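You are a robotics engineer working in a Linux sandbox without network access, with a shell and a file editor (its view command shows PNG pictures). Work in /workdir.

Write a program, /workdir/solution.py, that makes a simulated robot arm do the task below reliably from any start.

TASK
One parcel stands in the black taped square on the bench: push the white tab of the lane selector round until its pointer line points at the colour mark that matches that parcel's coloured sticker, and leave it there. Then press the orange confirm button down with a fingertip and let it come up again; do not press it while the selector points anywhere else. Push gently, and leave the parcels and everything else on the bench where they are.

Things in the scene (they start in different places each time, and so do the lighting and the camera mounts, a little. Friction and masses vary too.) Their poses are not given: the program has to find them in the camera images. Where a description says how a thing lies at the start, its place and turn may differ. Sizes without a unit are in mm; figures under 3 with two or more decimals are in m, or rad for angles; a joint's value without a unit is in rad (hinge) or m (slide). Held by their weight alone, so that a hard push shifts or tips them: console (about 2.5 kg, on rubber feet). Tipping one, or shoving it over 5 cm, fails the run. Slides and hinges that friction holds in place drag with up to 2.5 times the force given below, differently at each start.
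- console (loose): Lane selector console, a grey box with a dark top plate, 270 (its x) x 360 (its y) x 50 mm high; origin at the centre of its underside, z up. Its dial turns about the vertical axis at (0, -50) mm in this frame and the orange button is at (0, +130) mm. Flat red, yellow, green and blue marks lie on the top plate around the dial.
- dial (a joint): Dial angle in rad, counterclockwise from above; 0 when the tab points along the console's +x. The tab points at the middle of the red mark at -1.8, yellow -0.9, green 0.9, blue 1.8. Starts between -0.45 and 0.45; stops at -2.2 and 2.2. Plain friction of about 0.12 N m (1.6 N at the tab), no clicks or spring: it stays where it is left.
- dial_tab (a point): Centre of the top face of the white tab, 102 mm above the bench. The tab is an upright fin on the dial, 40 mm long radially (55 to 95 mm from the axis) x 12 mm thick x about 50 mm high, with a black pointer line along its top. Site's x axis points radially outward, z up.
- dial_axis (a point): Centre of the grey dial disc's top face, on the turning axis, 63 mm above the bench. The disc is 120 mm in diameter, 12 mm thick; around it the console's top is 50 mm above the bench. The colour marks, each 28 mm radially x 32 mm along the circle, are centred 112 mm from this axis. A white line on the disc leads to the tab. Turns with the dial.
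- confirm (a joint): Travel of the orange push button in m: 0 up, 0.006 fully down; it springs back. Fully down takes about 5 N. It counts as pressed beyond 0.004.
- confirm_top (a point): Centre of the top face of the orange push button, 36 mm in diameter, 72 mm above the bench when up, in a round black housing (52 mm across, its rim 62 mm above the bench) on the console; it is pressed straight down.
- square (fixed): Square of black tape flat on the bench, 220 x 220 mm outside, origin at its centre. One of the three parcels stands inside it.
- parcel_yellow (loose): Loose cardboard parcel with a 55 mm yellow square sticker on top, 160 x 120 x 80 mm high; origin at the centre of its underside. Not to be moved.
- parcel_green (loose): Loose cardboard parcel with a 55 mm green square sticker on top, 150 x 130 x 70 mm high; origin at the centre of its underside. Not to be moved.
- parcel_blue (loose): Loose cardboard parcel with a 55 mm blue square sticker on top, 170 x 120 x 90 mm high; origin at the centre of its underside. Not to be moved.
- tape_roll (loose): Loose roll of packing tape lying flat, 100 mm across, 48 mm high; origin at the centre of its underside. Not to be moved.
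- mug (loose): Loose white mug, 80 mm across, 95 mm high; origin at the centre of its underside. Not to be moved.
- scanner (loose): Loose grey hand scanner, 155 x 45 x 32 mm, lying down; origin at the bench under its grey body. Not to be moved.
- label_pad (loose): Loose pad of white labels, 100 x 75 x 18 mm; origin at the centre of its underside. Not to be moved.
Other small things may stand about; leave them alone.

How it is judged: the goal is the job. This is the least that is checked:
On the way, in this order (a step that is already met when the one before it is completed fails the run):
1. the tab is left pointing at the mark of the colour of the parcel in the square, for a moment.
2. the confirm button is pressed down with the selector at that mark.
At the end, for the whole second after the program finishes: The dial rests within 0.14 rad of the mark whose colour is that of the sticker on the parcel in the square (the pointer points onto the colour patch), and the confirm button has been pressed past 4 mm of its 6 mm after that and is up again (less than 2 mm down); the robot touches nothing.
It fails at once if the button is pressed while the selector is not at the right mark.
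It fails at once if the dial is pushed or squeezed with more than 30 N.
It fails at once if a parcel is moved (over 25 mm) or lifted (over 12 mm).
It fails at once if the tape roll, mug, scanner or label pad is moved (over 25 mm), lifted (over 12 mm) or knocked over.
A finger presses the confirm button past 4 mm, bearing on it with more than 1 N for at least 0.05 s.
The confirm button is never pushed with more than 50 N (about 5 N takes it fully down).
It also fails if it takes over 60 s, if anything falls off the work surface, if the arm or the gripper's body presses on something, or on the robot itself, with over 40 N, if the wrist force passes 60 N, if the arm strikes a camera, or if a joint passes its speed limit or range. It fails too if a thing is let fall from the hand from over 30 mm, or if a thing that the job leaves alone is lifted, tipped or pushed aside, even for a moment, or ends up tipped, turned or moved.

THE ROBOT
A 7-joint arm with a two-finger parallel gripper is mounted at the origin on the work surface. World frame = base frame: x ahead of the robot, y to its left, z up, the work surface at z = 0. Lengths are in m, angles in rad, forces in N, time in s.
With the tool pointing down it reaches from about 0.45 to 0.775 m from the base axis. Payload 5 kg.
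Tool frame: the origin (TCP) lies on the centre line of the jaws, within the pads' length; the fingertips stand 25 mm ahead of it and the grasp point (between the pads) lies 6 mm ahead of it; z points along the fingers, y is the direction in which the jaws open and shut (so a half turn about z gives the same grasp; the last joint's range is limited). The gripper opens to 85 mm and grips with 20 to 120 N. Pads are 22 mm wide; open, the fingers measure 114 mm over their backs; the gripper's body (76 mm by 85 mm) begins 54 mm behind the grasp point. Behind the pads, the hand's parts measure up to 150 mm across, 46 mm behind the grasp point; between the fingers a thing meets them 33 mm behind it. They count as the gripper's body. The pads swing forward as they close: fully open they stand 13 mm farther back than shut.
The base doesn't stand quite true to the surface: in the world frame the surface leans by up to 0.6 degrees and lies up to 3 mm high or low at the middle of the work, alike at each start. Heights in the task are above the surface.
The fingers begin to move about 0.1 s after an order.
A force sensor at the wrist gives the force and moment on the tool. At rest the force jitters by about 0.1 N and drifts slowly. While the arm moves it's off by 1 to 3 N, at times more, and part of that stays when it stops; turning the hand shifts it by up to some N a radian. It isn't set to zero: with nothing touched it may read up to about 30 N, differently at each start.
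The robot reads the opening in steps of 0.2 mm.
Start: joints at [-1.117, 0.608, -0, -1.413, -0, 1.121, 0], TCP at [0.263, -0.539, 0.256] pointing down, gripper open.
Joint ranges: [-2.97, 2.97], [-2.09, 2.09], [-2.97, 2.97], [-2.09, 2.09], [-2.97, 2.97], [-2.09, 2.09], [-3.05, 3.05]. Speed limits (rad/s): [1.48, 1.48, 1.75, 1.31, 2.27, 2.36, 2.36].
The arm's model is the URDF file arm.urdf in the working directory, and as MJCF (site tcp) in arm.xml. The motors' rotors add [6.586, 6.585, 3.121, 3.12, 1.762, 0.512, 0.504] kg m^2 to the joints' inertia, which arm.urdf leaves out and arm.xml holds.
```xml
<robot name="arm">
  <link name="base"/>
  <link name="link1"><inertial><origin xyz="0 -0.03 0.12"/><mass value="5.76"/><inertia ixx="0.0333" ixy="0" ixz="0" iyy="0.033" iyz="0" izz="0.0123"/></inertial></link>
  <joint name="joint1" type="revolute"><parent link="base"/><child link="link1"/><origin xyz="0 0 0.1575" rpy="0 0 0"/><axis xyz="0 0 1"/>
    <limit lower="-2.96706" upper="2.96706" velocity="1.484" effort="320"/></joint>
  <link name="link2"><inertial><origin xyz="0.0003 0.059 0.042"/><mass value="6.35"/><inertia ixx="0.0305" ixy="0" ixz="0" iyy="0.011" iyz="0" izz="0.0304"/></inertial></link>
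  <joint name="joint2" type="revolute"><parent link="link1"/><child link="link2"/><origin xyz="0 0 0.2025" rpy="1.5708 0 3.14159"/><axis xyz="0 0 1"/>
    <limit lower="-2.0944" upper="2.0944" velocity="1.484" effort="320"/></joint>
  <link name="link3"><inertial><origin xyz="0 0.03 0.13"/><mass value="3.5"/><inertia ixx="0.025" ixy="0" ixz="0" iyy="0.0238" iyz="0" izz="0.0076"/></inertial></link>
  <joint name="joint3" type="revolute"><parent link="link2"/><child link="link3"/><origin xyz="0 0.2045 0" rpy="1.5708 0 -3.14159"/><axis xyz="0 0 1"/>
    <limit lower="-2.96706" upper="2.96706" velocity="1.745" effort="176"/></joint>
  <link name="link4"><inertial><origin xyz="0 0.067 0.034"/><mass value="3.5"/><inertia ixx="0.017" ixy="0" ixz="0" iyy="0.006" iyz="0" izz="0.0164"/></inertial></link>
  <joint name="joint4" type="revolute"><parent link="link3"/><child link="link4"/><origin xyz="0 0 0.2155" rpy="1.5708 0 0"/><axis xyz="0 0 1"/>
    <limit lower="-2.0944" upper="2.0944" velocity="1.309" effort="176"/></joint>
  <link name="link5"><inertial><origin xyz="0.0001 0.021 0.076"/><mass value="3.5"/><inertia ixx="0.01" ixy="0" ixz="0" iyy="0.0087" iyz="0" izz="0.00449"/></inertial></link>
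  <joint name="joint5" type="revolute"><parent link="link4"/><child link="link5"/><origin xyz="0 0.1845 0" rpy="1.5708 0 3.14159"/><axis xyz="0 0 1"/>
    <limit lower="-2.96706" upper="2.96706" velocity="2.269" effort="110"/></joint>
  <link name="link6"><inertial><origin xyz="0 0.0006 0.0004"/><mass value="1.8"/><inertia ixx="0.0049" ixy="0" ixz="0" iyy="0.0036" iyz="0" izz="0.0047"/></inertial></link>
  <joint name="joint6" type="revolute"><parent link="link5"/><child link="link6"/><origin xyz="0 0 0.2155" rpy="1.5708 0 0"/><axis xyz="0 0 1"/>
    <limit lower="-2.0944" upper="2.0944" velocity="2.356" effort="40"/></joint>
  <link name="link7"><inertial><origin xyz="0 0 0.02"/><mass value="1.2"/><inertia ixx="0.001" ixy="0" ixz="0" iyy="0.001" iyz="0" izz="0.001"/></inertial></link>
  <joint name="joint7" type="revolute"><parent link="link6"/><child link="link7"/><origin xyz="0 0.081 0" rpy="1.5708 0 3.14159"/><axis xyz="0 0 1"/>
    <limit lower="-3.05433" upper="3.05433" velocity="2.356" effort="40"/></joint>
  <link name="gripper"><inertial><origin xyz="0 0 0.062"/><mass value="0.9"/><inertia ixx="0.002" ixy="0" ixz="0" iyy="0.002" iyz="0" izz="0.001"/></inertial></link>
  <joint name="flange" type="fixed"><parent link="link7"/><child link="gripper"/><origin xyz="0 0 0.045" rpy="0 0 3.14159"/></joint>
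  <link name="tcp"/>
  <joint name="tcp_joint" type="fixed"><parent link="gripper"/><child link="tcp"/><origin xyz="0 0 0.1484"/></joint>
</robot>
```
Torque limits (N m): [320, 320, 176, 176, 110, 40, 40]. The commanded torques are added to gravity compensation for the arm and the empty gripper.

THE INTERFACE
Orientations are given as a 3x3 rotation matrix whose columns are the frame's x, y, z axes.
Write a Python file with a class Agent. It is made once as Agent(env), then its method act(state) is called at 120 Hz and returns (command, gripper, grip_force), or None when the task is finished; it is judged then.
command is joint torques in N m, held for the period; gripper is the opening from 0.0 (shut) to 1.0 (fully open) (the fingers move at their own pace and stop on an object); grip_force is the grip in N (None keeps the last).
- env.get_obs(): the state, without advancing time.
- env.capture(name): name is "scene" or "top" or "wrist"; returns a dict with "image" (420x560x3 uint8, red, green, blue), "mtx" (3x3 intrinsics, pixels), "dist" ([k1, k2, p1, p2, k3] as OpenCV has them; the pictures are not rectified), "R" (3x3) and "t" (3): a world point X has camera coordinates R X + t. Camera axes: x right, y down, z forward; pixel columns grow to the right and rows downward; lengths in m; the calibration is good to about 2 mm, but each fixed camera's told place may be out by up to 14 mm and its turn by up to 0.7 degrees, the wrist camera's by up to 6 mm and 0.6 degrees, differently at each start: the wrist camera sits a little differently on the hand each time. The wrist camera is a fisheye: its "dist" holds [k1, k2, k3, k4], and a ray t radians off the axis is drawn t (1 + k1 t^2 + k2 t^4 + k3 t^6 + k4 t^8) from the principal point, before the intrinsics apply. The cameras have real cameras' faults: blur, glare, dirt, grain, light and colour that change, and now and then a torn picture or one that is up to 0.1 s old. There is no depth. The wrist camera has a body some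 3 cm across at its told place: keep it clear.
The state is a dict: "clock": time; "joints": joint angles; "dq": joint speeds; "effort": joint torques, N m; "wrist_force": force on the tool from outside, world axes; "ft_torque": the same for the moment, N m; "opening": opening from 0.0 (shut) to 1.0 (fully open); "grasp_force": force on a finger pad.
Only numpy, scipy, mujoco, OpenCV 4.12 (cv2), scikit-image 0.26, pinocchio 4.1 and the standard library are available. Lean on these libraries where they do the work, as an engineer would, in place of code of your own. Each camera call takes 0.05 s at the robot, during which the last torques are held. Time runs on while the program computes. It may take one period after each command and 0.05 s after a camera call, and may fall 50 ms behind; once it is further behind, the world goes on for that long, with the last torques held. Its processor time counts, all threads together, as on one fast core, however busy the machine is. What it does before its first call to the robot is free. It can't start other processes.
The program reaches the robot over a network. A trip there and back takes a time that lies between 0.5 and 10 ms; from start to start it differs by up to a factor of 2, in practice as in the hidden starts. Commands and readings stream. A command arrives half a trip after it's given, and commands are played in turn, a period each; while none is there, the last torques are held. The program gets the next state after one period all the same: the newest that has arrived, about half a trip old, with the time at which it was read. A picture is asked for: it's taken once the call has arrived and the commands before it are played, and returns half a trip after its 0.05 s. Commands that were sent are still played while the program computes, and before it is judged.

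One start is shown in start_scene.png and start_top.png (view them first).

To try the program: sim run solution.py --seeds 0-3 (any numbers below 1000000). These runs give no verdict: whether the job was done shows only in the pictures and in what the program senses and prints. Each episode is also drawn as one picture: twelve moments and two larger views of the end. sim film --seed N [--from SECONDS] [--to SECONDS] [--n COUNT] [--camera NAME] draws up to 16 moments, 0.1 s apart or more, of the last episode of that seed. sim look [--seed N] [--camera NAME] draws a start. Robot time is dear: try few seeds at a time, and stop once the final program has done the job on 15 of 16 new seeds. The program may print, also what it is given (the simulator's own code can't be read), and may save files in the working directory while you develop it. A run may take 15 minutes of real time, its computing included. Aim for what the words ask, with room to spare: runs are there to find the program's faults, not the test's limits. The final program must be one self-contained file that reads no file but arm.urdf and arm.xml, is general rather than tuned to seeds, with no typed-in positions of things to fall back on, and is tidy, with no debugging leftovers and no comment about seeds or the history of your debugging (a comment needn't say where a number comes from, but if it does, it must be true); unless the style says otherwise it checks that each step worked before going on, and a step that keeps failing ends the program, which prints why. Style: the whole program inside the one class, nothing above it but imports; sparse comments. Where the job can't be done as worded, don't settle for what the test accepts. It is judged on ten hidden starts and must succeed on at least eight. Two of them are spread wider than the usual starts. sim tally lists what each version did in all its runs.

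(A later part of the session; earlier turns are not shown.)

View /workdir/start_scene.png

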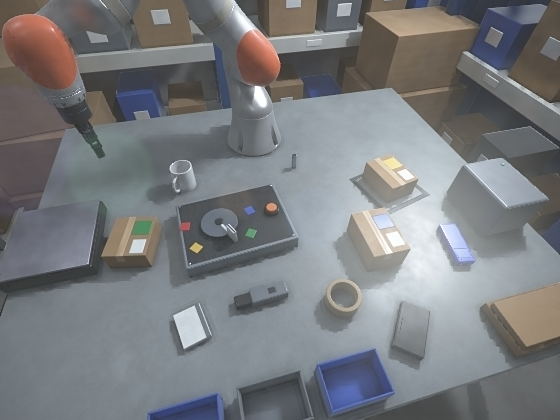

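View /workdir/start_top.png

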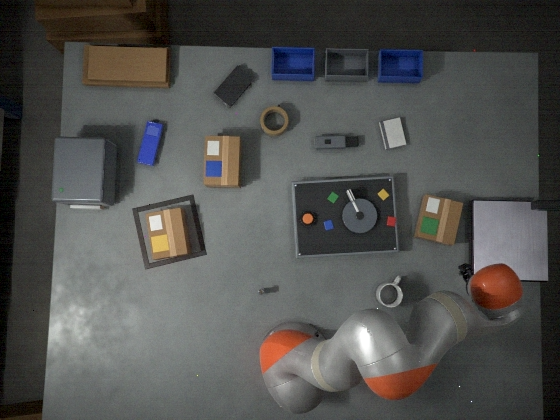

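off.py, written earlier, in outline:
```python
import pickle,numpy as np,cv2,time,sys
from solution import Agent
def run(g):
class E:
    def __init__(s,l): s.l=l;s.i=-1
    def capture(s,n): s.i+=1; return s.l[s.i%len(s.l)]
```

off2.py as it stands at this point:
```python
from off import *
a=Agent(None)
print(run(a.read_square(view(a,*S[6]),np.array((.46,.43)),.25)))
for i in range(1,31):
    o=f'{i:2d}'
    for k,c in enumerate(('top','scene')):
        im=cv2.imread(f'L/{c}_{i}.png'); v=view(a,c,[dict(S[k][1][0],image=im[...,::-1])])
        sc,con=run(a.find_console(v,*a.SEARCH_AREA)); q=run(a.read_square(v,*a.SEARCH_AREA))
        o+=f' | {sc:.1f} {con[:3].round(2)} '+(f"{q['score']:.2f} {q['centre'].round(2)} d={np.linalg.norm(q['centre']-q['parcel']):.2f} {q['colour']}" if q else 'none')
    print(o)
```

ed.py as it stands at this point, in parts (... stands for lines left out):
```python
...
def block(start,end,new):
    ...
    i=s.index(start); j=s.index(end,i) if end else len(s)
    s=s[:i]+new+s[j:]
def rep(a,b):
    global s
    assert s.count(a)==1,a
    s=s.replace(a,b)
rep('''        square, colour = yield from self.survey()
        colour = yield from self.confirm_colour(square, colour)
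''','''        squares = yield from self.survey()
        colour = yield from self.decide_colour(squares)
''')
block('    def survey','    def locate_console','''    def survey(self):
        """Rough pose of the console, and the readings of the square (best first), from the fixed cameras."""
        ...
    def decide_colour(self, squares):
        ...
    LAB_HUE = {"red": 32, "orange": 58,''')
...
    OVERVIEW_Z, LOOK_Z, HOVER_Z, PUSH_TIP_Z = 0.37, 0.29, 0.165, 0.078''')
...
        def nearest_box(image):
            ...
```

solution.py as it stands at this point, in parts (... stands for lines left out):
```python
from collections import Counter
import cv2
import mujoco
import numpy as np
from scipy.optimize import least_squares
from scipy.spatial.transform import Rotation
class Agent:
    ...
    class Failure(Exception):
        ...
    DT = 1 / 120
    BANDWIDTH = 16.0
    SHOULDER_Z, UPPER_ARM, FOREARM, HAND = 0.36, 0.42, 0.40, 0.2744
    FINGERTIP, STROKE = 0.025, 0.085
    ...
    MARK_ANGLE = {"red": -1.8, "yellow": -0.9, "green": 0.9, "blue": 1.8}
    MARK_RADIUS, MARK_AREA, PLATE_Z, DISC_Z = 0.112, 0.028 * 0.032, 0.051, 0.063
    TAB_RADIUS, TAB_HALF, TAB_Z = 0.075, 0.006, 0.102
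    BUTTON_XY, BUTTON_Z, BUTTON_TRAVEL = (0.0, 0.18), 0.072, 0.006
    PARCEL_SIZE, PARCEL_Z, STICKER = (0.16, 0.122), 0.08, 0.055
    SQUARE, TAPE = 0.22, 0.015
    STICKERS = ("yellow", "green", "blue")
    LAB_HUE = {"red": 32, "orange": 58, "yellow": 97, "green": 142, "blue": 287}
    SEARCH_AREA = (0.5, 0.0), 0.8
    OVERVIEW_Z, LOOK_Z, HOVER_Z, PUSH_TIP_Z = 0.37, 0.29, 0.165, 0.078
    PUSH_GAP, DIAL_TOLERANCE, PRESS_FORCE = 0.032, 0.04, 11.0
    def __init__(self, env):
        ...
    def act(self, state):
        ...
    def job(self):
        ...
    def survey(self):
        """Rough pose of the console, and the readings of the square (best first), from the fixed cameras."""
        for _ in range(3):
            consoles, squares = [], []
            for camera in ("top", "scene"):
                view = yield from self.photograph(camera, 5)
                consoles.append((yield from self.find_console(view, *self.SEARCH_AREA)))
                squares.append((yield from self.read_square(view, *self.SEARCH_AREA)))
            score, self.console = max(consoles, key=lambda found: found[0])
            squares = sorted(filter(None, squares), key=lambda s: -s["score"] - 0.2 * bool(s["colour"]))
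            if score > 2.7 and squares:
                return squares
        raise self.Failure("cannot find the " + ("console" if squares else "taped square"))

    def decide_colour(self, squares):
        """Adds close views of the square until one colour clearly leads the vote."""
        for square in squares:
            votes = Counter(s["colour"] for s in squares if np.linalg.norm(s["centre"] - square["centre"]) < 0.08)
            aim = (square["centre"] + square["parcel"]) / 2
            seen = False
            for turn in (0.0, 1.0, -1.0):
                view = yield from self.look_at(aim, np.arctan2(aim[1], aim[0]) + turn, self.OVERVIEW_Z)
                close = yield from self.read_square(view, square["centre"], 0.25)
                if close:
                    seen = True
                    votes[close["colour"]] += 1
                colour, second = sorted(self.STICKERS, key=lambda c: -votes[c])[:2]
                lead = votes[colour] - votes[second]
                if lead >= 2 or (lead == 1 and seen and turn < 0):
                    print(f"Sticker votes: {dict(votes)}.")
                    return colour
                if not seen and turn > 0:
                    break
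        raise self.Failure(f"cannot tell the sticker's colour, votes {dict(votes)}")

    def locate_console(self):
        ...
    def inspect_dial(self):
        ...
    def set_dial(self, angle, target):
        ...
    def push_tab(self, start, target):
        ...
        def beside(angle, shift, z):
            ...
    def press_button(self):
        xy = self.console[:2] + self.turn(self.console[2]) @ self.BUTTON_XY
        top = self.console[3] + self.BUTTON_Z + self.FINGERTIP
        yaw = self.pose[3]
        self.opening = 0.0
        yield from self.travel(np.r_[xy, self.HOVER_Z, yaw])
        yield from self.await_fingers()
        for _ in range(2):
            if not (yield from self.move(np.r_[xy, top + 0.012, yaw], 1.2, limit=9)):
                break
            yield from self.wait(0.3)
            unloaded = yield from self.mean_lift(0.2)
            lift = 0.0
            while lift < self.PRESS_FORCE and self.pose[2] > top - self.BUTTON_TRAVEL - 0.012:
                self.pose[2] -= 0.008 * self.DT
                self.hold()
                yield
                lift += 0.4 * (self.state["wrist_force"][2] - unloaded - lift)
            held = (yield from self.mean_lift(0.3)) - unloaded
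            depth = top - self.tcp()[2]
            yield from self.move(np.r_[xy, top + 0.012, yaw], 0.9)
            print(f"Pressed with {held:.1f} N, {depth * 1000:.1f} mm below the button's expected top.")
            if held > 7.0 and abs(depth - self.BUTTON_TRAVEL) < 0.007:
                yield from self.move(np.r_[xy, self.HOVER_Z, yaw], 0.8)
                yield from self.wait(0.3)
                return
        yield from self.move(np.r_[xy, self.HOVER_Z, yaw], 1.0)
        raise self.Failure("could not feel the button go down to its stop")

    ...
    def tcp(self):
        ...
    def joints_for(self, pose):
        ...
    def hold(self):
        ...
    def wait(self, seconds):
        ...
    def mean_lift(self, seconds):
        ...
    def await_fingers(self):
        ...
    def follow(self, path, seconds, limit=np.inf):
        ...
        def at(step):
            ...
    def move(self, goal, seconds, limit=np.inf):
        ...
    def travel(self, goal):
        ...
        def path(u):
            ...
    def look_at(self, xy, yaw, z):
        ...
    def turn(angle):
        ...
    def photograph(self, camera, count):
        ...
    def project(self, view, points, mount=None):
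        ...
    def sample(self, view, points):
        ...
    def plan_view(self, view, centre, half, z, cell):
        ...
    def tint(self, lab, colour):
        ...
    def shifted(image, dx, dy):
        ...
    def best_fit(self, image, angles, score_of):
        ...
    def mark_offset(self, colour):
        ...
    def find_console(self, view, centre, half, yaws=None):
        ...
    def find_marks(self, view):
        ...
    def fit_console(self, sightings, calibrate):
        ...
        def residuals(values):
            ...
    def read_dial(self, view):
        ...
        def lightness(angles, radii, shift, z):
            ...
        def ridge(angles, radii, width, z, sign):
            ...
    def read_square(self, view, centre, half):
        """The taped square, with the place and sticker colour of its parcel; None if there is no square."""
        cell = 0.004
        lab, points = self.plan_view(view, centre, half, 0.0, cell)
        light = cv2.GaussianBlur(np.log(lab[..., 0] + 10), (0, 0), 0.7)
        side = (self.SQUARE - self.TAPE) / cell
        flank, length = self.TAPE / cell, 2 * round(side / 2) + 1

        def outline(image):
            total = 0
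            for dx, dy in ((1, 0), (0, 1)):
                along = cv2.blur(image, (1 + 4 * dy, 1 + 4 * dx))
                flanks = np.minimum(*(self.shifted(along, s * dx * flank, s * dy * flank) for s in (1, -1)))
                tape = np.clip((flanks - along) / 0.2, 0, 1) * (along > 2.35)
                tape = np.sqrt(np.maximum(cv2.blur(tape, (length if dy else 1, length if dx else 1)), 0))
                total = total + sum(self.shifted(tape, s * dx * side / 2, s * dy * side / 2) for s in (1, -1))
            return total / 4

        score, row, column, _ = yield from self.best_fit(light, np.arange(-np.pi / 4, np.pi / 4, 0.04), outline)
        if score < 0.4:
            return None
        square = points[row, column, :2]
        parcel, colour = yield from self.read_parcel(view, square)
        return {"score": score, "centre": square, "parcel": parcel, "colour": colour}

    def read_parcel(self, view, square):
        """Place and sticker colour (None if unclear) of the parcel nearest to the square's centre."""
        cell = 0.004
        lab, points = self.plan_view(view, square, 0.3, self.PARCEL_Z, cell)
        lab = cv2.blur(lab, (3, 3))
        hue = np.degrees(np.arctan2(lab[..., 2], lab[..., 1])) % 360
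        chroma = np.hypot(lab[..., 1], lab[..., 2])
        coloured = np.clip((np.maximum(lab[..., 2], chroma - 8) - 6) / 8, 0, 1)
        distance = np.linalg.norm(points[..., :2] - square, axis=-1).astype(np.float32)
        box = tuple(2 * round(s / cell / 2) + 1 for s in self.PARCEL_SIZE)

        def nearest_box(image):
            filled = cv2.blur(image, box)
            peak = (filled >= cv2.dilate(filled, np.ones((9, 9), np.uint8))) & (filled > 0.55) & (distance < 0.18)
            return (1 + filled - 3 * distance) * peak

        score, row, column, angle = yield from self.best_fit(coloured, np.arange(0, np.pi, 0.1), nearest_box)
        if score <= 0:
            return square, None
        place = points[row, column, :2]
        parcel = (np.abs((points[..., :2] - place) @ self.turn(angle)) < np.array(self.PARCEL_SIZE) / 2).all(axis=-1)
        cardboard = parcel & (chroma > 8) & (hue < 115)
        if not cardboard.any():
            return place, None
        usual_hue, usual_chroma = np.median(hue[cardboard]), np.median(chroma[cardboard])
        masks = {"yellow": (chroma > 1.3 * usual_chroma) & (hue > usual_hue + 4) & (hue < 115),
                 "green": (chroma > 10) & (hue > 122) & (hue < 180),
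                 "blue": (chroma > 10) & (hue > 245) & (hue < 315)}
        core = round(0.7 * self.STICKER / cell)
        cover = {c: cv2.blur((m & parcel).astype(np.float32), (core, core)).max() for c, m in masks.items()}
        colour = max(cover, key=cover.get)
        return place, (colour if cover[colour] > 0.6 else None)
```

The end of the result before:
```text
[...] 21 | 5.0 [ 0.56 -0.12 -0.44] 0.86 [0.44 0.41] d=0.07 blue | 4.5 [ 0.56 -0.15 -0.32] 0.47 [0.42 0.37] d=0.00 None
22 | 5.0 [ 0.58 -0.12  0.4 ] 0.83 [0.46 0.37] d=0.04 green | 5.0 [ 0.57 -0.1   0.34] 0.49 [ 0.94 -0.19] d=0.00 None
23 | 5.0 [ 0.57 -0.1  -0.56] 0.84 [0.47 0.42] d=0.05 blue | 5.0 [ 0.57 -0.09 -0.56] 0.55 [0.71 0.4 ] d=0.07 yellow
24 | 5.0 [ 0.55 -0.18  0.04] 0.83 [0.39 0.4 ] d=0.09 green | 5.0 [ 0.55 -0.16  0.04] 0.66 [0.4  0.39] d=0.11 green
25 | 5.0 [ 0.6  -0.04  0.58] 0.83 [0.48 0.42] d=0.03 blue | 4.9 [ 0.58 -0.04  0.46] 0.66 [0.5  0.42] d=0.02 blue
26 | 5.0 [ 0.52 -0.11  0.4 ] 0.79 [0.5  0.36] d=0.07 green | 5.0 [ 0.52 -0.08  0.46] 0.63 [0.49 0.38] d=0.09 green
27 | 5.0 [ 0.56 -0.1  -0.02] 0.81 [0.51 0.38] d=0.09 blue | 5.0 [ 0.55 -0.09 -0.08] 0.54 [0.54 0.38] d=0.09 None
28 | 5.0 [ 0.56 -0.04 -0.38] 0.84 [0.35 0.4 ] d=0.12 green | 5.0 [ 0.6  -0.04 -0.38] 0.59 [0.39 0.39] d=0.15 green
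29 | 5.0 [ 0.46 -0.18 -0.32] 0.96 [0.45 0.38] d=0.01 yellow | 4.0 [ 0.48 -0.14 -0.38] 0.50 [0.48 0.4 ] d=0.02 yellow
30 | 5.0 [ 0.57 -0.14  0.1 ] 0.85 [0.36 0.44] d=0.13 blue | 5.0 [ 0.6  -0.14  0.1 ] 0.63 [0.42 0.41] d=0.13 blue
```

```bash
cd /workdir; sed -i 's/-s\["score"\] - 0.2 \* bool(s\["colour"\])/-s["score"]/; s/        if score < 0.4:/        if score < (0.52 if view["wrist"] else 0.4):/' solution.py
cat > wrap.txt <<'E'


import pickle, os
Base = Agent
class Agent(Base):
    def __init__(s, env):
        Base.__init__(s, env); s.log=[]; s.views=[]
    def photograph(s, c, n):
        v = yield from Base.photograph(s, c, n); s.views.append((c, v)); return v
    def read_square(s, v, *a):
        r = yield from Base.read_square(s, v, *a); print(round(s.state['clock'],1), 'sq', r and (round(r['score'],2), r['centre'].round(3), r['colour'])); return r
    def fit_console(s, g, calibrate):
        e = Base.fit_console(s, g, calibrate); print(round(s.state['clock'],1), 'fit', len(g[-1][1]), round(e,2), s.console.round(4), (s.mount*1e3).round(1)); return e
    def read_dial(s, v):
        r = Base.read_dial(s, v); print('dial', r and round(r,3)); return r
    def act(s, st):
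        r = Base.act(s, st)
        s.log.append(np.r_[st['clock'], s.pose, s.tcp(), st['wrist_force'], st['opening']])
        if r is None: pickle.dump((s.views, np.array(s.log), s.console, s.mount), open('data/r%d.pkl' % len(os.listdir('data')), 'wb'))
        return r
E
cat solution.py wrap.txt > dev.py; sim run dev.py --seeds 2
```

```text
seed 2: ran (37.76 s, 0.15 s of it while the program computed)
  peaks (forces smoothed over 0.04 s; joint_speed as a share of its limit): {'wrist_N': 13.11, 'joint_speed': 0.7}
  printed:
    2.9 sq (0.78, array([0.46 , 0.436]), 'blue')
    5.6 sq (0.59, array([0.44, 0.44]), 'blue')
    10.8 sq (0.74, array([0.44 , 0.424]), None)
    Sticker votes: {'blue': 2, None: 1}.
    13.4 fit 4 0.52 [ 5.501e-01 -1.329e-01 -3.626e-01  1.000e-04] [ 0.1  1.9  0.6 -0.   0.2 -0.5]
    15.8 fit 4 0.45 [ 5.508e-01 -1.282e-01 -3.612e-01  1.000e-04] [-2.1  2.5  0.6  0.9  3.8  0.6]
    18.3 fit 4 0.45 [ 5.508e-01 -1.280e-01 -3.614e-01  1.000e-04] [-2.6  2.1  1.1  1.2  3.6  0.9]
    dial 0.08
    dial 0.09
    dial 0.085
    29.1 fit 4 0.64 [ 5.509e-01 -1.275e-01 -3.627e-01  1.000e-04] [-2.6  2.1  1.1  1.2  3.6  0.9]
    dial 1.8
    Pointer at 1.800 rad, mark at 1.800 rad.
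    Pressed with 12.0 N, 6.0 mm below the button's expected top.
    Done: selector set to blue and confirmed.
seed 2 drawn, picture: /workdir/pics/film_3_2.png
1 run
```

View /workdir/pics/film_3_2.png

```bash
cd /workdir; cat > v2.py <<'E'
import pickle,numpy as np,cv2,sys
np.set_printoptions(precision=4,suppress=True,linewidth=150)
V,L,c,m=pickle.load(open(sys.argv[1],'rb'))
I=[(cv2.cvtColor(v['lab'],cv2.COLOR_Lab2BGR)*255).clip(0,255).astype(np.uint8) for n,v in V if n=='wrist']
while len(I)%3: I.append(I[0]*0)
cv2.imwrite('m.png',np.vstack([np.hstack(I[k:k+3]) for k in range(0,len(I),3)]))
if len(sys.argv)>2:
  for r in L[L[:,0]>float(sys.argv[2])][::15]:
    if r[3]<.13: print(r[0].round(2),r[1:5],((r[5:8]-r[1:4])*1e3).round(1),r[8:].round(2))
E
ls data; python v2.py data/r1.pkl 19
```

View /workdir/m.png

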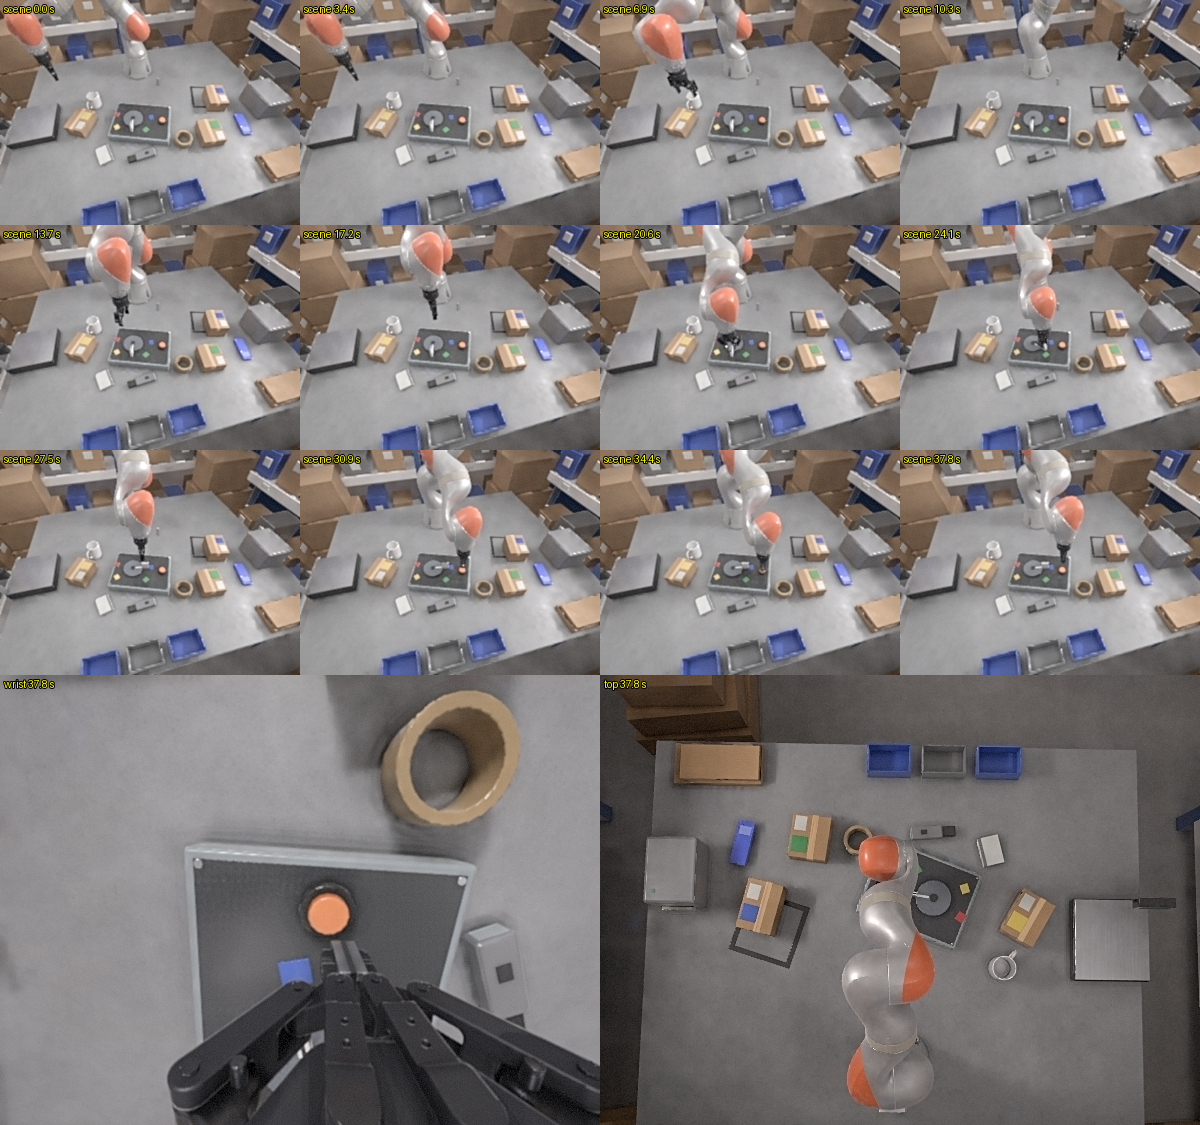

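```text
c0.pkl
r1.pkl
20.63 [ 0.6229 -0.1484  0.1299 -0.2764] [-0.  0.  0.] [ -0.68  -5.42 -25.67   0.38]
20.76 [ 0.6229 -0.1484  0.1201 -0.2764] [ 0.  0. -0.] [ -0.55  -5.64 -25.67   0.38]
20.88 [ 0.6229 -0.1484  0.112  -0.2764] [0. 0. 0.] [ -0.81  -6.06 -26.18   0.38]
21.01 [ 0.6229 -0.1484  0.1065 -0.2764] [ 0. -0.  0.] [ -0.36  -5.6  -26.05   0.38]
21.13 [ 0.6229 -0.1484  0.1037 -0.2764] [ 0.  -0.1 -0. ] [ -0.72  -5.87 -26.19   0.38]
21.26 [ 0.6229 -0.1484  0.1031 -0.2764] [ 0. -0. -0.] [ -0.75  -5.96 -25.83   0.38]
21.38 [ 0.623  -0.1483  0.1031 -0.2764] [ 0.  -0.1 -0. ] [ -0.71  -6.06 -25.94   0.38]
21.51 [ 0.6234 -0.1467  0.1031 -0.2764] [-0.  -0.  -0.1] [ -0.69  -6.17 -25.75   0.38]
21.63 [ 0.6242 -0.1438  0.1031 -0.2764] [ 0.  0. -0.] [ -0.78  -6.05 -25.91   0.38]
21.76 [ 0.6251 -0.1408  0.1031 -0.2764] [0. 0. 0.] [ -0.45  -5.72 -25.77   0.38]
21.88 [ 0.6256 -0.1391  0.1031 -0.2764] [ 0. -0. -0.] [ -0.42  -6.53 -25.52   0.38]
22.01 [ 0.6257 -0.1388  0.1031 -0.2764] [ 0. -0.  0.] [ -0.43  -6.31 -25.82   0.38]
22.13 [ 0.6257 -0.1388  0.1031 -0.2756] [ 0. -0.  0.] [ -0.64  -6.55 -25.93   0.38]
22.26 [ 0.6257 -0.1384  0.1031 -0.2712] [-0.  -0.1  0. ] [ -0.8   -7.3  -25.73   0.38]
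22.38 [ 0.6258 -0.1376  0.1031 -0.2604] [-0.3 -0.8 -0. ] [ -0.87  -9.03 -25.25   0.38]
22.51 [ 0.626  -0.1362  0.1031 -0.241 ] [-0.3 -1.  -0. ] [ -1.46  -8.95 -25.64   0.38]
22.63 [ 0.6262 -0.134   0.1031 -0.2117] [-0.2 -0.7 -0. ] [ -1.69  -8.82 -25.4    0.38]
22.76 [ 0.6264 -0.1309  0.1031 -0.1717] [-0.1 -0.4 -0. ] [ -1.87  -9.28 -25.44   0.38]
22.88 [ 0.6264 -0.1271  0.1031 -0.1204] [-0.  -0.3 -0. ] [ -1.86  -9.03 -25.65   0.38]
23.01 [ 0.6262 -0.1224  0.1031 -0.0582] [ 0.  -0.1  0. ] [ -1.9   -8.95 -25.95   0.38]
23.13 [ 0.6256 -0.1169  0.1031  0.0146] [ 0.  -0.1  0. ] [ -1.54  -9.2  -25.1    0.38]
23.26 [ 0.6245 -0.1108  0.1031  0.0969] [ 0.1 -0.1 -0. ] [ -1.19  -9.31 -26.43   0.38]
23.38 [ 0.6226 -0.1042  0.1031  0.1877] [ 0.1 -0.1 -0. ] [ -0.72  -8.36 -26.04   0.38]
23.51 [ 0.6199 -0.0973  0.1031  0.2854] [ 0.1 -0.1 -0. ] [ -1.22  -9.   -26.26   0.38]
23.63 [ 0.6164 -0.0903  0.1031  0.3883] [ 0.1 -0.  -0.1] [ -0.78  -9.02 -26.87   0.38]
23.76 [ 0.612  -0.0836  0.1031  0.4948] [ 0.2 -0.1 -0.1] [ -0.77  -8.49 -27.21   0.38]
23.88 [ 0.6069 -0.0772  0.1031  0.6027] [ 0.2 -0.  -0.1] [ -0.5   -8.63 -27.91   0.38]
24.01 [ 0.6011 -0.0715  0.1031  0.7103] [ 0.2  0.  -0.2] [ -0.55  -9.11 -29.4    0.38]
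24.13 [ 0.5949 -0.0665  0.1031  0.8156] [ 0.3  0.  -0.1] [  0.36  -8.5  -28.15   0.38]
24.26 [ 0.5885 -0.0624  0.1031  0.9166] [ 0.4  0.1 -0.1] [  0.04  -8.34 -29.32   0.38]
24.38 [ 0.5821 -0.0591  0.1031  1.0117] [0.5 0.2 0. ] [ -0.01  -7.83 -28.81   0.38]
24.51 [ 0.5759 -0.0566  0.1031  1.0993] [0.6 0.3 0.1] [  0.47  -7.97 -28.69   0.38]
24.63 [ 0.5702 -0.0549  0.1031  1.1779] [0.5 0.4 0.1] [  0.7   -7.37 -29.21   0.38]
24.76 [ 0.5652 -0.0537  0.1031  1.2466] [0.5 0.5 0.1] [  0.7   -6.4  -29.63   0.38]
24.88 [ 0.5609 -0.053   0.1031  1.3045] [0.4 0.5 0.1] [  0.95  -5.9  -28.95   0.38]
25.01 [ 0.5573 -0.0526  0.1031  1.3512] [0.3 0.5 0.1] [  0.87  -5.19 -28.85   0.38]
25.13 [ 0.5547 -0.0524  0.1031  1.3869] [0.3 0.5 0.1] [  1.3   -5.19 -28.87   0.38]
25.26 [ 0.5527 -0.0523  0.1031  1.4121] [0.2 0.6 0. ] [  1.28  -4.97 -29.38   0.38]
25.38 [ 0.5516 -0.0523  0.1031  1.4278] [0.2 0.5 0.1] [  0.76  -4.73 -28.9    0.38]
25.51 [ 0.551  -0.0523  0.1031  1.4358] [0.2 0.5 0.1] [  0.88  -3.9  -28.16   0.38]
25.63 [ 0.5508 -0.0523  0.1031  1.4384] [0.2 0.5 0.1] [  1.08  -3.93 -28.04   0.38]
25.76 [ 0.5507 -0.0523  0.1031  1.4386] [0.1 0.4 0.1] [  1.27  -3.63 -27.56   0.38]
25.88 [ 0.5507 -0.0523  0.1031  1.4386] [0.1 0.3 0.1] [  1.41  -3.24 -27.17   0.38]
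26.01 [ 0.5511 -0.0524  0.1031  1.4386] [-0.1  0.2  0.1] [ -1.46  -4.92 -25.58   0.38]
26.13 [ 0.5542 -0.0528  0.1031  1.4386] [-1.6 -0.6 -0.1] [ -2.59  -5.49 -26.     0.38]
26.26 [ 0.5586 -0.0534  0.1031  1.4386] [-1.5 -0.6 -0.1] [ -2.17  -5.77 -26.08   0.38]
26.38 [ 0.5606 -0.0536  0.1031  1.4386] [-1.  -0.4 -0.1] [ -2.06  -5.65 -26.18   0.38]
26.51 [ 0.5607 -0.0536  0.1035  1.4386] [-0.6 -0.2 -0.2] [ -2.4   -5.58 -27.09   0.38]
26.63 [ 0.5607 -0.0536  0.1095  1.4386] [-0.3 -0.1 -0.1] [ -1.75  -5.51 -26.94   0.38]
26.76 [ 0.5607 -0.0536  0.1234  1.4386] [-0.  -0.1  0.1] [ -1.87  -5.71 -26.59   0.38]
30.82 [0.6148 0.0408 0.1251 1.2717] [0. 0. 0.] [ -1.84  -6.01 -25.77   0.  ]
30.94 [0.6148 0.0408 0.1166 1.2717] [0. 0. 0.] [ -2.02  -5.67 -26.14   0.  ]
31.07 [0.6148 0.0408 0.1113 1.2717] [0. 0. 0.] [ -1.82  -5.15 -26.77   0.  ]
31.19 [0.6148 0.0408 0.1092 1.2717] [ 0.  -0.1  0. ] [ -2.23  -5.47 -26.12   0.  ]
31.32 [0.6148 0.0408 0.1091 1.2717] [ 0. -0.  0.] [ -1.85  -5.61 -25.89   0.  ]
31.44 [0.6148 0.0408 0.1091 1.2717] [ 0.  0. -0.] [ -1.78  -5.33 -26.     0.  ]
31.57 [0.6148 0.0408 0.1091 1.2717] [ 0.   0.  -0.1] [ -2.06  -5.22 -26.06   0.  ]
31.69 [0.6148 0.0408 0.1091 1.2717] [-0.  -0.  -0.1] [ -1.98  -5.26 -25.95   0.  ]
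31.82 [0.6148 0.0408 0.1087 1.2717] [-0.  -0.   0.3] [ -1.88  -5.55 -25.86   0.  ]
31.94 [0.6148 0.0408 0.1077 1.2717] [-0.  -0.   0.7] [ -2.19  -5.2  -25.97   0.  ]
32.07 [0.6148 0.0408 0.1067 1.2717] [ 0.  -0.   0.6] [ -1.92  -5.37 -26.06   0.  ]
32.19 [0.6148 0.0408 0.1057 1.2717] [-0.  -0.   0.3] [ -1.72  -5.18 -26.04   0.  ]
32.32 [0.6148 0.0408 0.1047 1.2717] [ 0.  -0.   0.2] [ -1.82  -5.18 -26.11   0.  ]
32.44 [0.6148 0.0408 0.1037 1.2717] [0.  0.  0.1] [ -2.16  -5.13 -25.97   0.  ]
32.57 [0.6148 0.0408 0.1027 1.2717] [-0.  0.  0.] [ -2.17  -5.49 -25.8    0.  ]
32.69 [0.6148 0.0408 0.1017 1.2717] [ 0. -0.  0.] [ -2.    -5.62 -25.94   0.  ]
32.82 [0.6148 0.0408 0.1007 1.2717] [ 0. -0. -0.] [ -2.07  -5.4  -25.9    0.  ]
32.94 [0.6148 0.0408 0.0997 1.2717] [ 0.  -0.   0.1] [ -2.07  -5.64 -25.96   0.  ]
33.07 [0.6148 0.0408 0.0987 1.2717] [-0. -0.  0.] [ -2.07  -5.59 -25.55   0.  ]
33.19 [0.6148 0.0408 0.0977 1.2717] [ 0. -0. -0.] [ -1.93  -5.31 -25.99   0.  ]
33.32 [0.6148 0.0408 0.0967 1.2717] [ 0.  -0.   0.1] [ -2.46  -4.92 -24.47  -0.  ]
33.44 [0.6148 0.0408 0.0957 1.2717] [ 0.  -0.   0.2] [ -2.29  -5.56 -23.77  -0.  ]
33.57 [0.6148 0.0408 0.0947 1.2717] [ 0.  -0.   0.2] [ -2.82  -5.36 -23.2   -0.  ]
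33.69 [0.6148 0.0408 0.0937 1.2717] [ 0.1 -0.   0.2] [ -2.59  -5.66 -22.56  -0.  ]
33.82 [0.6148 0.0408 0.0927 1.2717] [ 0.1 -0.   0.2] [ -2.63  -5.62 -21.92  -0.  ]
33.94 [0.6148 0.0408 0.0917 1.2717] [ 0.1 -0.   0.3] [ -2.38  -6.1  -21.67  -0.  ]
34.07 [0.6148 0.0408 0.0907 1.2717] [ 0.1 -0.   0.4] [ -3.77  -5.88 -13.72  -0.  ]
34.19 [0.6148 0.0408 0.0907 1.2717] [ 0.1 -0.   0.4] [ -3.49  -6.   -14.25  -0.  ]
34.32 [0.6148 0.0408 0.0907 1.2717] [ 0.1 -0.   0.4] [ -3.82  -5.89 -13.27  -0.  ]
34.44 [0.6148 0.0408 0.0908 1.2717] [ 0.1 -0.   0.3] [ -3.71  -5.85 -14.17  -0.  ]
34.57 [0.6148 0.0408 0.092  1.2717] [ 0.1 -0.  -0.5] [ -2.45  -5.38 -21.94  -0.  ]
34.69 [0.6148 0.0408 0.0951 1.2717] [ 0. -0. -1.] [ -2.01  -5.45 -23.57  -0.  ]
34.82 [0.6148 0.0408 0.0996 1.2717] [-0.1  0.  -1.1] [ -1.83  -5.76 -25.74   0.  ]
34.94 [0.6148 0.0408 0.1041 1.2717] [-0.3  0.1 -1. ] [ -2.32  -5.5  -26.07   0.  ]
35.07 [0.6148 0.0408 0.1075 1.2717] [-0.2  0.  -0.7] [ -2.14  -5.5  -26.12   0.  ]
35.19 [0.6148 0.0408 0.1089 1.2717] [-0.1  0.1 -0.4] [ -1.9   -5.27 -25.78   0.  ]
35.32 [0.6148 0.0408 0.1091 1.2717] [-0.1  0.  -0.2] [ -1.59  -5.41 -26.13   0.  ]
35.44 [0.6148 0.0408 0.1122 1.2717] [-0.1 -0.  -0.2] [ -2.36  -4.87 -26.96   0.  ]
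35.57 [0.6148 0.0408 0.1226 1.2717] [ 0. -0. -0.] [ -2.23  -5.36 -27.4    0.  ]
```

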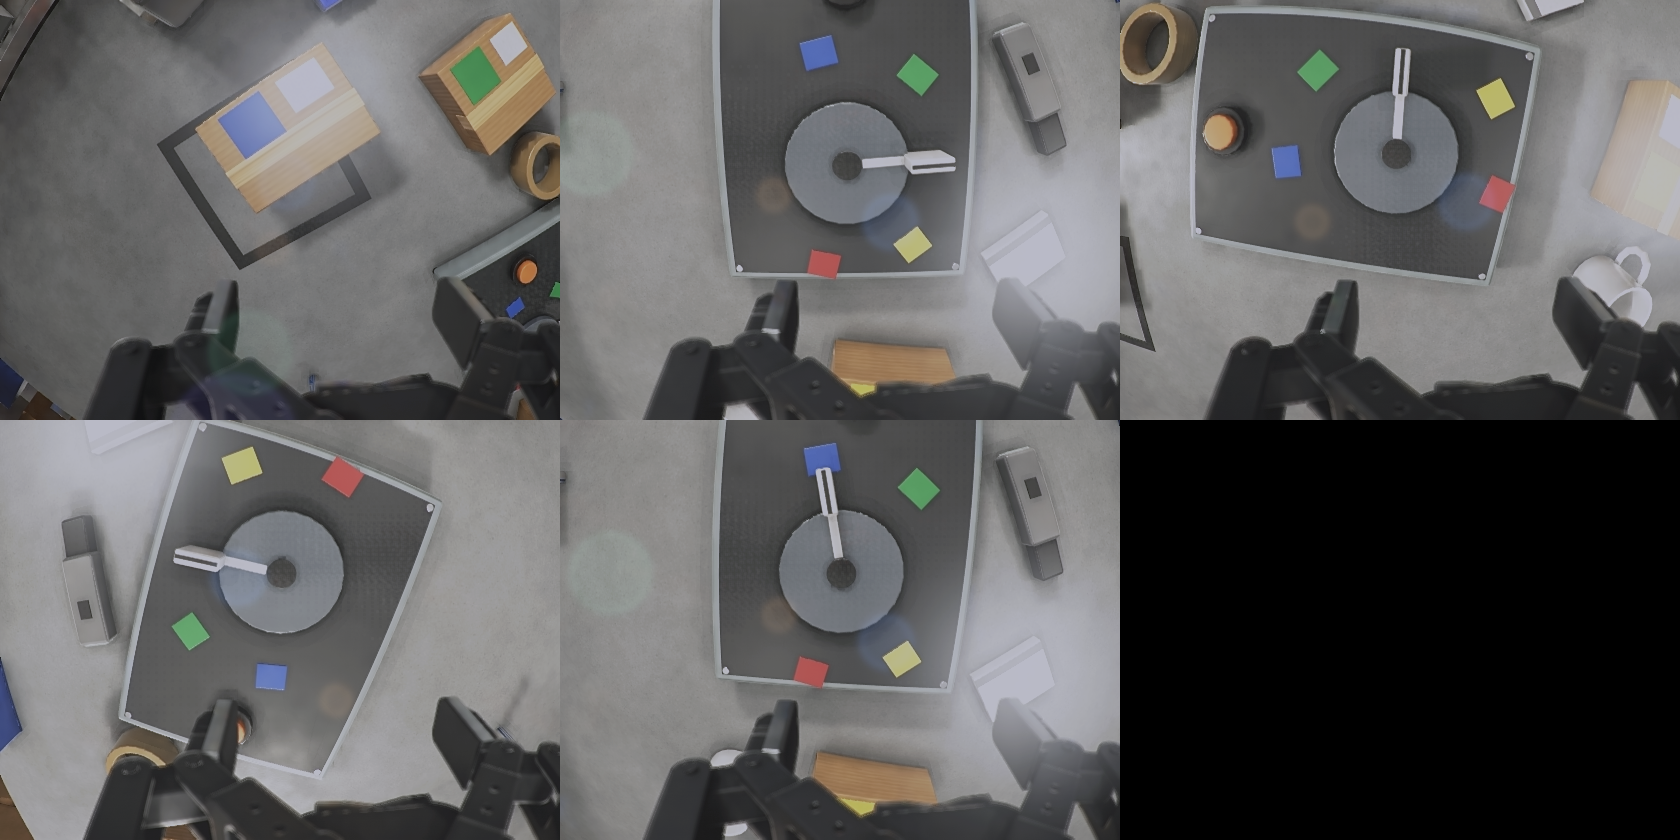

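```bash
cd /workdir; cat > d.py <<'E'
from off import *
V,L,c,m=pickle.load(open('data/r1.pkl','rb')); a=Agent(None); v=V[2][1]
lab,p=a.plan_view(v,(.44,.424),.3,.08,.004); lab=cv2.blur(lab,(3,3))
np.set_printoptions(linewidth=250)
print(lab[60:105:3,70:115:3,2].round().astype(int)); print(lab[60:105:3,70:115:3,1].round().astype(int))
E
python d.py
```

```text
[[  0  -1  -1  -1  -1  -1  -1  -1  -2  -2  -2  -1   1   3  -2]
 [  0  -1  -3  -5  -5  -4  -2  -1   1   4   8  11  13  12  -1]
 [ -1  -3  -6  -5  -2   1   7  11  11  11  10  10  10  11   0]
 [  3   4   8  11  11   9   8  10   9   8   8   8   8   9   2]
 [ 19  15  13  12  10   8   7   9   7   6   5   4   4   5   4]
 [ 17  17  12  11   9   6   6   5   3   3   3   3   3   4   5]
 [ 12  18  14   9   7   6   6   4   3   2   2   3   2   2   6]
 [  9  18  16  12   4  -6 -14 -13   4   1  -4  -6  -7  -6   5]
 [  4  17  15 -19 -29 -27 -25 -22   3   0  -7  -7  -7  -7   4]
 [  0  16  17 -12 -30 -28 -26 -24  -2   3  -7  -7  -7  -7   2]
 [ -1  12  17   0 -31 -29 -26 -24  -8   5  -5  -4  -1   2   4]
 [ -1   8  18  11 -31 -30 -28 -23  -9   6   4   2   0  -2  -3]
 [ -1   3  19  17 -12  -6   1   3   0  -2  -3  -3  -3  -2  -2]
 [  0   0  13   9   3  -1  -2  -2  -2  -2  -2  -3  -3  -2  -2]
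 [  0  -1  -1  -1  -1  -1  -1  -2  -2  -2  -2  -2  -2  -2  -2]]
[[0 0 0 0 0 0 0 0 0 0 0 1 1 1 0]
 [0 0 1 0 1 1 0 1 1 2 2 2 2 2 0]
 [0 0 1 1 1 2 2 2 2 2 2 2 2 2 1]
 [1 3 3 3 3 3 3 2 2 2 2 2 2 1 1]
 [6 5 3 3 3 3 3 2 2 2 1 1 0 0 0]
 [5 4 4 3 3 2 1 0 0 0 0 0 0 1 1]
 [3 3 2 1 1 0 0 0 0 1 1 2 2 2 2]
 [1 1 1 0 1 3 3 4 2 2 2 2 2 2 2]
 [1 1 2 7 8 7 5 5 2 2 2 2 2 2 2]
 [0 4 4 6 8 7 6 5 3 2 2 2 2 2 2]
 [0 3 4 5 8 7 6 5 3 2 2 2 2 2 2]
 [0 2 4 4 9 8 7 5 4 2 2 2 1 1 1]
 [0 1 4 3 6 5 3 2 1 1 1 1 1 1 1]
 [0 0 3 2 1 1 1 1 1 1 1 1 1 1 1]
 [0 1 0 0 0 0 0 1 1 1 1 1 1 1 1]]
```

```bash
cd /workdir; cat > ed2.py <<'E'
exec(open('ed.py').read().split("rep('''        square, colour")[0])
rep("chroma - 8) - 6) / 8","chroma - 8) - 3.5) / 6")
rep("(filled > 0.55)","(filled > 0.5)")
rep('''            seen = False
            for turn in (0.0, 1.0, -1.0):
                view = yield from self.look_at(aim, np.arctan2(aim[1], aim[0]) + turn, self.OVERVIEW_Z)
''','''            bearing = np.arctan2(aim[1], aim[0])
            seen = False
            # Looking from either side moves any glare off the sticker.
            for side in (0, 1, -1):
                place = aim + self.turn(bearing) @ (0, 0.12 * side)
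                view = yield from self.look_at(place, bearing, self.OVERVIEW_Z)
''')
rep("seen and turn < 0","seen and side < 0")
rep("not seen and turn > 0","not seen and side > 0")
block("            lift = 0.0\n","                yield from self.move(np.r_[xy, self.HOVER_Z, yaw], 0.8)",'''            lift, trace = 0.0, []
            while lift < self.PRESS_FORCE and self.pose[2] > top - self.BUTTON_TRAVEL - 0.012:
                self.pose[2] -= 0.008 * self.DT
                self.hold()
                yield
                lift += 0.4 * (self.state["wrist_force"][2] - unloaded - lift)
                trace.append((self.tcp()[2], lift))
            held = (yield from self.mean_lift(0.3)) - unloaded
            heights, lifts = np.array(trace).T
            travel = heights[lifts > 1.0].size and heights[lifts <= 1.0].min() - self.tcp()[2]
            yield from self.move(np.r_[xy, top + 0.012, yaw], 0.9)
            released = (yield from self.mean_lift(0.2)) - unloaded
            print(f"Button gave {travel * 1000:.1f} mm, then held {held:.1f} N.")
            if held > 7.0 and travel > 0.004 and abs(released) < 3.0:
''')
rep('''            travel = heights[lifts > 1.0].size and heights[lifts <= 1.0].min() - self.tcp()[2]''','''            travel = heights[lifts < 1.0].min(initial=top + 0.012) - self.tcp()[2]''')
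open('solution.py','w').write(s)
E
python ed2.py; cat >> d.py <<'E'
print(run(a.read_square(v,np.array((.46,.43)),.25)))
E
python d.py | tail -1; python off2.py | awk '{print}' | sed 's/\[[^]]*\]//g'
```

```text
{'score': 0.7606611847877502, 'centre': array([0.444, 0.426]), 'parcel': array([0.5  , 0.442]), 'colour': 'blue'}
{'score': 0.6885126829147339, 'centre': array(), 'parcel': array(), 'colour': 'blue'}
 1 | 5.0  0.95  d=0.02 yellow | 5.0  0.66  d=0.04 yellow
 2 | 5.0  0.78  d=0.07 blue | 5.0  0.59  d=0.06 blue
 3 | 5.0  0.95  d=0.01 yellow | 5.0  0.79  d=0.02 yellow
 4 | 5.0  0.84  d=0.07 green | 4.9  0.69  d=0.10 green
 5 | 5.0  0.96  d=0.02 yellow | 5.0  0.75  d=0.01 yellow
 6 | 5.0  0.83  d=0.05 blue | 4.9  0.49  d=0.15 None
 7 | 5.0  0.96  d=0.00 yellow | 4.8  0.60  d=0.03 yellow
 8 | 5.0  0.96  d=0.01 yellow | 5.0  0.54  d=0.04 yellow
 9 | 4.4  0.88  d=0.02 blue | 5.0  0.68  d=0.03 blue
10 | 5.0  0.95  d=0.01 yellow | 5.0  0.66  d=0.01 yellow
11 | 2.4  0.40  d=0.18 green | 5.0  0.72  d=0.06 None
12 | 4.9  0.96  d=0.01 yellow | 5.0  0.57  d=0.03 yellow
13 | 5.0  0.76  d=0.09 blue | 5.0  0.55  d=0.00 None
14 | 5.0  0.93  d=0.01 yellow | 5.0  0.60  d=0.02 yellow
15 | 5.0  0.94  d=0.01 yellow | 4.9  0.65  d=0.02 yellow
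16 | 5.0  0.96  d=0.01 yellow | 4.9  0.67  d=0.03 yellow
17 | 5.0  0.88  d=0.03 green | 4.9  0.58  d=0.06 green
18 | 4.1  0.96  d=0.02 None | 4.9  0.71  d=0.05 yellow
19 | 5.0  0.85  d=0.05 green | 5.0  0.61  d=0.09 green
20 | 5.0  0.82  d=0.08 blue | 5.0  0.70  d=0.06 blue
21 | 5.0  0.86  d=0.07 blue | 4.5  0.47  d=0.06 blue
22 | 5.0  0.83  d=0.04 green | 5.0  0.49  d=0.16 None
23 | 5.0  0.84  d=0.05 blue | 5.0  0.55  d=0.07 yellow
24 | 5.0  0.83  d=0.08 green | 5.0  0.66  d=0.10 green
25 | 5.0  0.83  d=0.03 blue | 4.9  0.66  d=0.03 blue
26 | 5.0  0.79  d=0.07 green | 5.0  0.63  d=0.09 green
27 | 5.0  0.81  d=0.09 blue | 5.0  0.54  d=0.09 None
28 | 5.0  0.84  d=0.12 green | 5.0  0.59  d=0.14 green
29 | 5.0  0.96  d=0.01 yellow | 4.0  0.50  d=0.03 yellow
30 | 5.0  0.85  d=0.13 blue | 5.0  0.63  d=0.13 blue
```

```bash
cd /workdir; cat solution.py wrap.txt > dev.py; for s in 11 24 28 29 18; do sim run dev.py --seeds $s; done; ls data
```

```text
seed 11: ran (41.4 s, 0.07 s of it while the program computed)
  peaks (forces smoothed over 0.04 s; joint_speed as a share of its limit): {'wrist_N': 13.56, 'joint_speed': 0.7}
  printed:
    2.9 sq (0.42, array([ 0.412, -0.5  ]), 'green')
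    5.6 sq (0.74, array([0.412, 0.408]), None)
    10.8 sq (0.8, array([0.42 , 0.416]), 'blue')
    13.7 sq (0.77, array([0.416, 0.412]), 'blue')
    Sticker votes: {None: 1, 'blue': 2}.
    17.0 fit 4 0.36 [ 4.388e-01 -1.652e-01 -5.774e-01 -3.000e-04] [ 0.5  1.2  0.4  0.  -0.4  1.3]
    19.4 fit 4 0.3 [ 4.387e-01 -1.587e-01 -5.778e-01 -4.000e-04] [-2.3  3.4  0.8  2.6  3.8  2.6]
    22.0 fit 4 0.31 [ 4.389e-01 -1.589e-01 -5.783e-01 -4.000e-04] [-2.   3.7  0.5  2.2  4.   2.7]
    dial 0.362
    dial 0.365
    dial 0.362
    32.6 fit 4 0.39 [ 4.391e-01 -1.585e-01 -5.789e-01 -4.000e-04] [-2.   3.7  0.5  2.2  4.   2.7]
    dial 1.805
    Pointer at 1.805 rad, mark at 1.800 rad.
    Button gave 6.2 mm, then held 13.0 N.
    Done: selector set to blue and confirmed.
seed 11 drawn, picture: /workdir/pics/film_4_11.png
1 run
seed 24: ran (24.28 s, 0.06 s of it while the program computed)
  peaks (forces smoothed over 0.04 s; joint_speed as a share of its limit): {'wrist_N': 1.95, 'joint_speed': 0.7}
  printed:
    2.9 sq (0.83, array([0.352, 0.436]), 'green')
    5.6 sq (0.73, array([0.38 , 0.404]), 'green')
    10.9 sq (0.82, array([0.372, 0.42 ]), 'green')
    Sticker votes: {'green': 3}.
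    16.1 fit 3 0.13 [ 5.452e-01 -1.500e-01  3.200e-02 -2.000e-04] [-0.3  0.2  0.1  0.  -0.2  0.8]
    Stopped: cannot measure the console and its dial with the wrist camera
seed 24 drawn, picture: /workdir/pics/film_5_24.png
1 run
seed 28: ran (36.14 s)
  peaks (forces smoothed over 0.04 s; joint_speed as a share of its limit): {'wrist_N': 13.54, 'joint_speed': 0.7}
  printed:
    2.8 sq (0.84, array([0.332, 0.432]), 'green')
    5.5 sq (0.7, array([0.348, 0.432]), 'green')
    10.9 sq (0.79, array([0.348, 0.42 ]), 'green')
    Sticker votes: {'green': 3}.
    13.3 fit 4 0.29 [ 5.560e-01 -2.090e-02 -3.979e-01 -3.000e-04] [ 1.   1.   0.3  0.  -0.3  1.1]
    15.7 fit 4 0.27 [ 5.575e-01 -2.520e-02 -3.969e-01 -2.000e-04] [ 4.  -0.4  0.1 -1.7 -2.9  0.1]
    18.3 fit 4 0.28 [ 5.576e-01 -2.530e-02 -3.967e-01 -2.000e-04] [ 4.4 -0.5  0.1 -1.8 -2.8  0.1]
    dial 0.017
    dial 0.022
    dial 0.025
    27.3 fit 4 0.65 [ 5.581e-01 -2.520e-02 -3.968e-01 -2.000e-04] [ 4.4 -0.5  0.1 -1.8 -2.8  0.1]
    dial 0.902
    Pointer at 0.902 rad, mark at 0.900 rad.
    Button gave 6.1 mm, then held 12.3 N.
    Done: selector set to green and confirmed.
seed 28 drawn, picture: /workdir/pics/film_6_28.png
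1 run
seed 29: ran (36.86 s, 0.06 s of it while the program computed)
  peaks (forces smoothed over 0.04 s; joint_speed as a share of its limit): {'wrist_N': 14.14, 'joint_speed': 0.7}
  printed:
    2.9 sq (0.94, array([0.432, 0.396]), 'yellow')
    5.6 sq (0.58, array([0.46 , 0.392]), 'yellow')
    10.8 sq (0.86, array([0.444, 0.4  ]), 'yellow')
    Sticker votes: {'yellow': 3}.
    13.7 fit 4 0.26 [ 0.4431 -0.1623 -0.3721  0.0006] [ 0.3  0.7  0.2 -0.   0.7 -2.2]
    16.1 fit 4 0.33 [ 0.4454 -0.1598 -0.3718  0.0006] [-0.8  0.1  0.1 -0.5  3.4 -1.4]
    18.6 fit 4 0.33 [ 0.4454 -0.1599 -0.372   0.0006] [-0.4 -0.6 -0.2 -0.3  3.6 -1.5]
    dial -0.075
    dial -0.08
    dial -0.075
    27.9 fit 4 0.64 [ 0.4455 -0.1602 -0.3726  0.0006] [-0.4 -0.6 -0.2 -0.3  3.6 -1.5]
    dial -0.89
    Pointer at -0.890 rad, mark at -0.900 rad.
    Button gave 6.2 mm, then held 13.3 N.
    Done: selector set to yellow and confirmed.
seed 29 drawn, picture: /workdir/pics/film_7_29.png
1 run
seed 18: ran (35.52 s, 0.12 s of it while the program computed)
  peaks (forces smoothed over 0.04 s; joint_speed as a share of its limit): {'wrist_N': 13.26, 'joint_speed': 0.7}
  printed:
    2.9 sq (0.95, array([0.468, 0.46 ]), None)
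    5.6 sq (0.68, array([0.48 , 0.448]), 'yellow')
    10.8 sq (0.87, array([0.46, 0.44]), 'yellow')
    Sticker votes: {None: 1, 'yellow': 2}.
    13.3 fit 4 0.31 [ 0.5509 -0.0485 -0.3832  0.001 ] [-1.   1.1  0.3 -0.   1.2 -3.9]
    15.7 fit 4 0.34 [ 0.5513 -0.0454 -0.3825  0.001 ] [-1.7  1.1  0.2  0.3  4.  -3.2]
    18.2 fit 4 0.35 [ 0.5512 -0.0452 -0.3824  0.0011] [-1.9  0.3 -0.   0.8  3.9 -3.3]
    dial -0.35
    dial -0.345
    dial -0.345
    26.5 fit 4 0.69 [ 0.5514 -0.0454 -0.3811  0.0011] [-1.9  0.3 -0.   0.8  3.9 -3.3]
    dial -0.91
    Pointer at -0.910 rad, mark at -0.900 rad.
    Button gave 6.2 mm, then held 12.5 N.
    Done: selector set to yellow and confirmed.
seed 18 drawn, picture: /workdir/pics/film_8_18.png
1 run
c0.pkl
r1.pkl
r2.pkl
r3.pkl
r4.pkl
r5.pkl
r6.pkl
```

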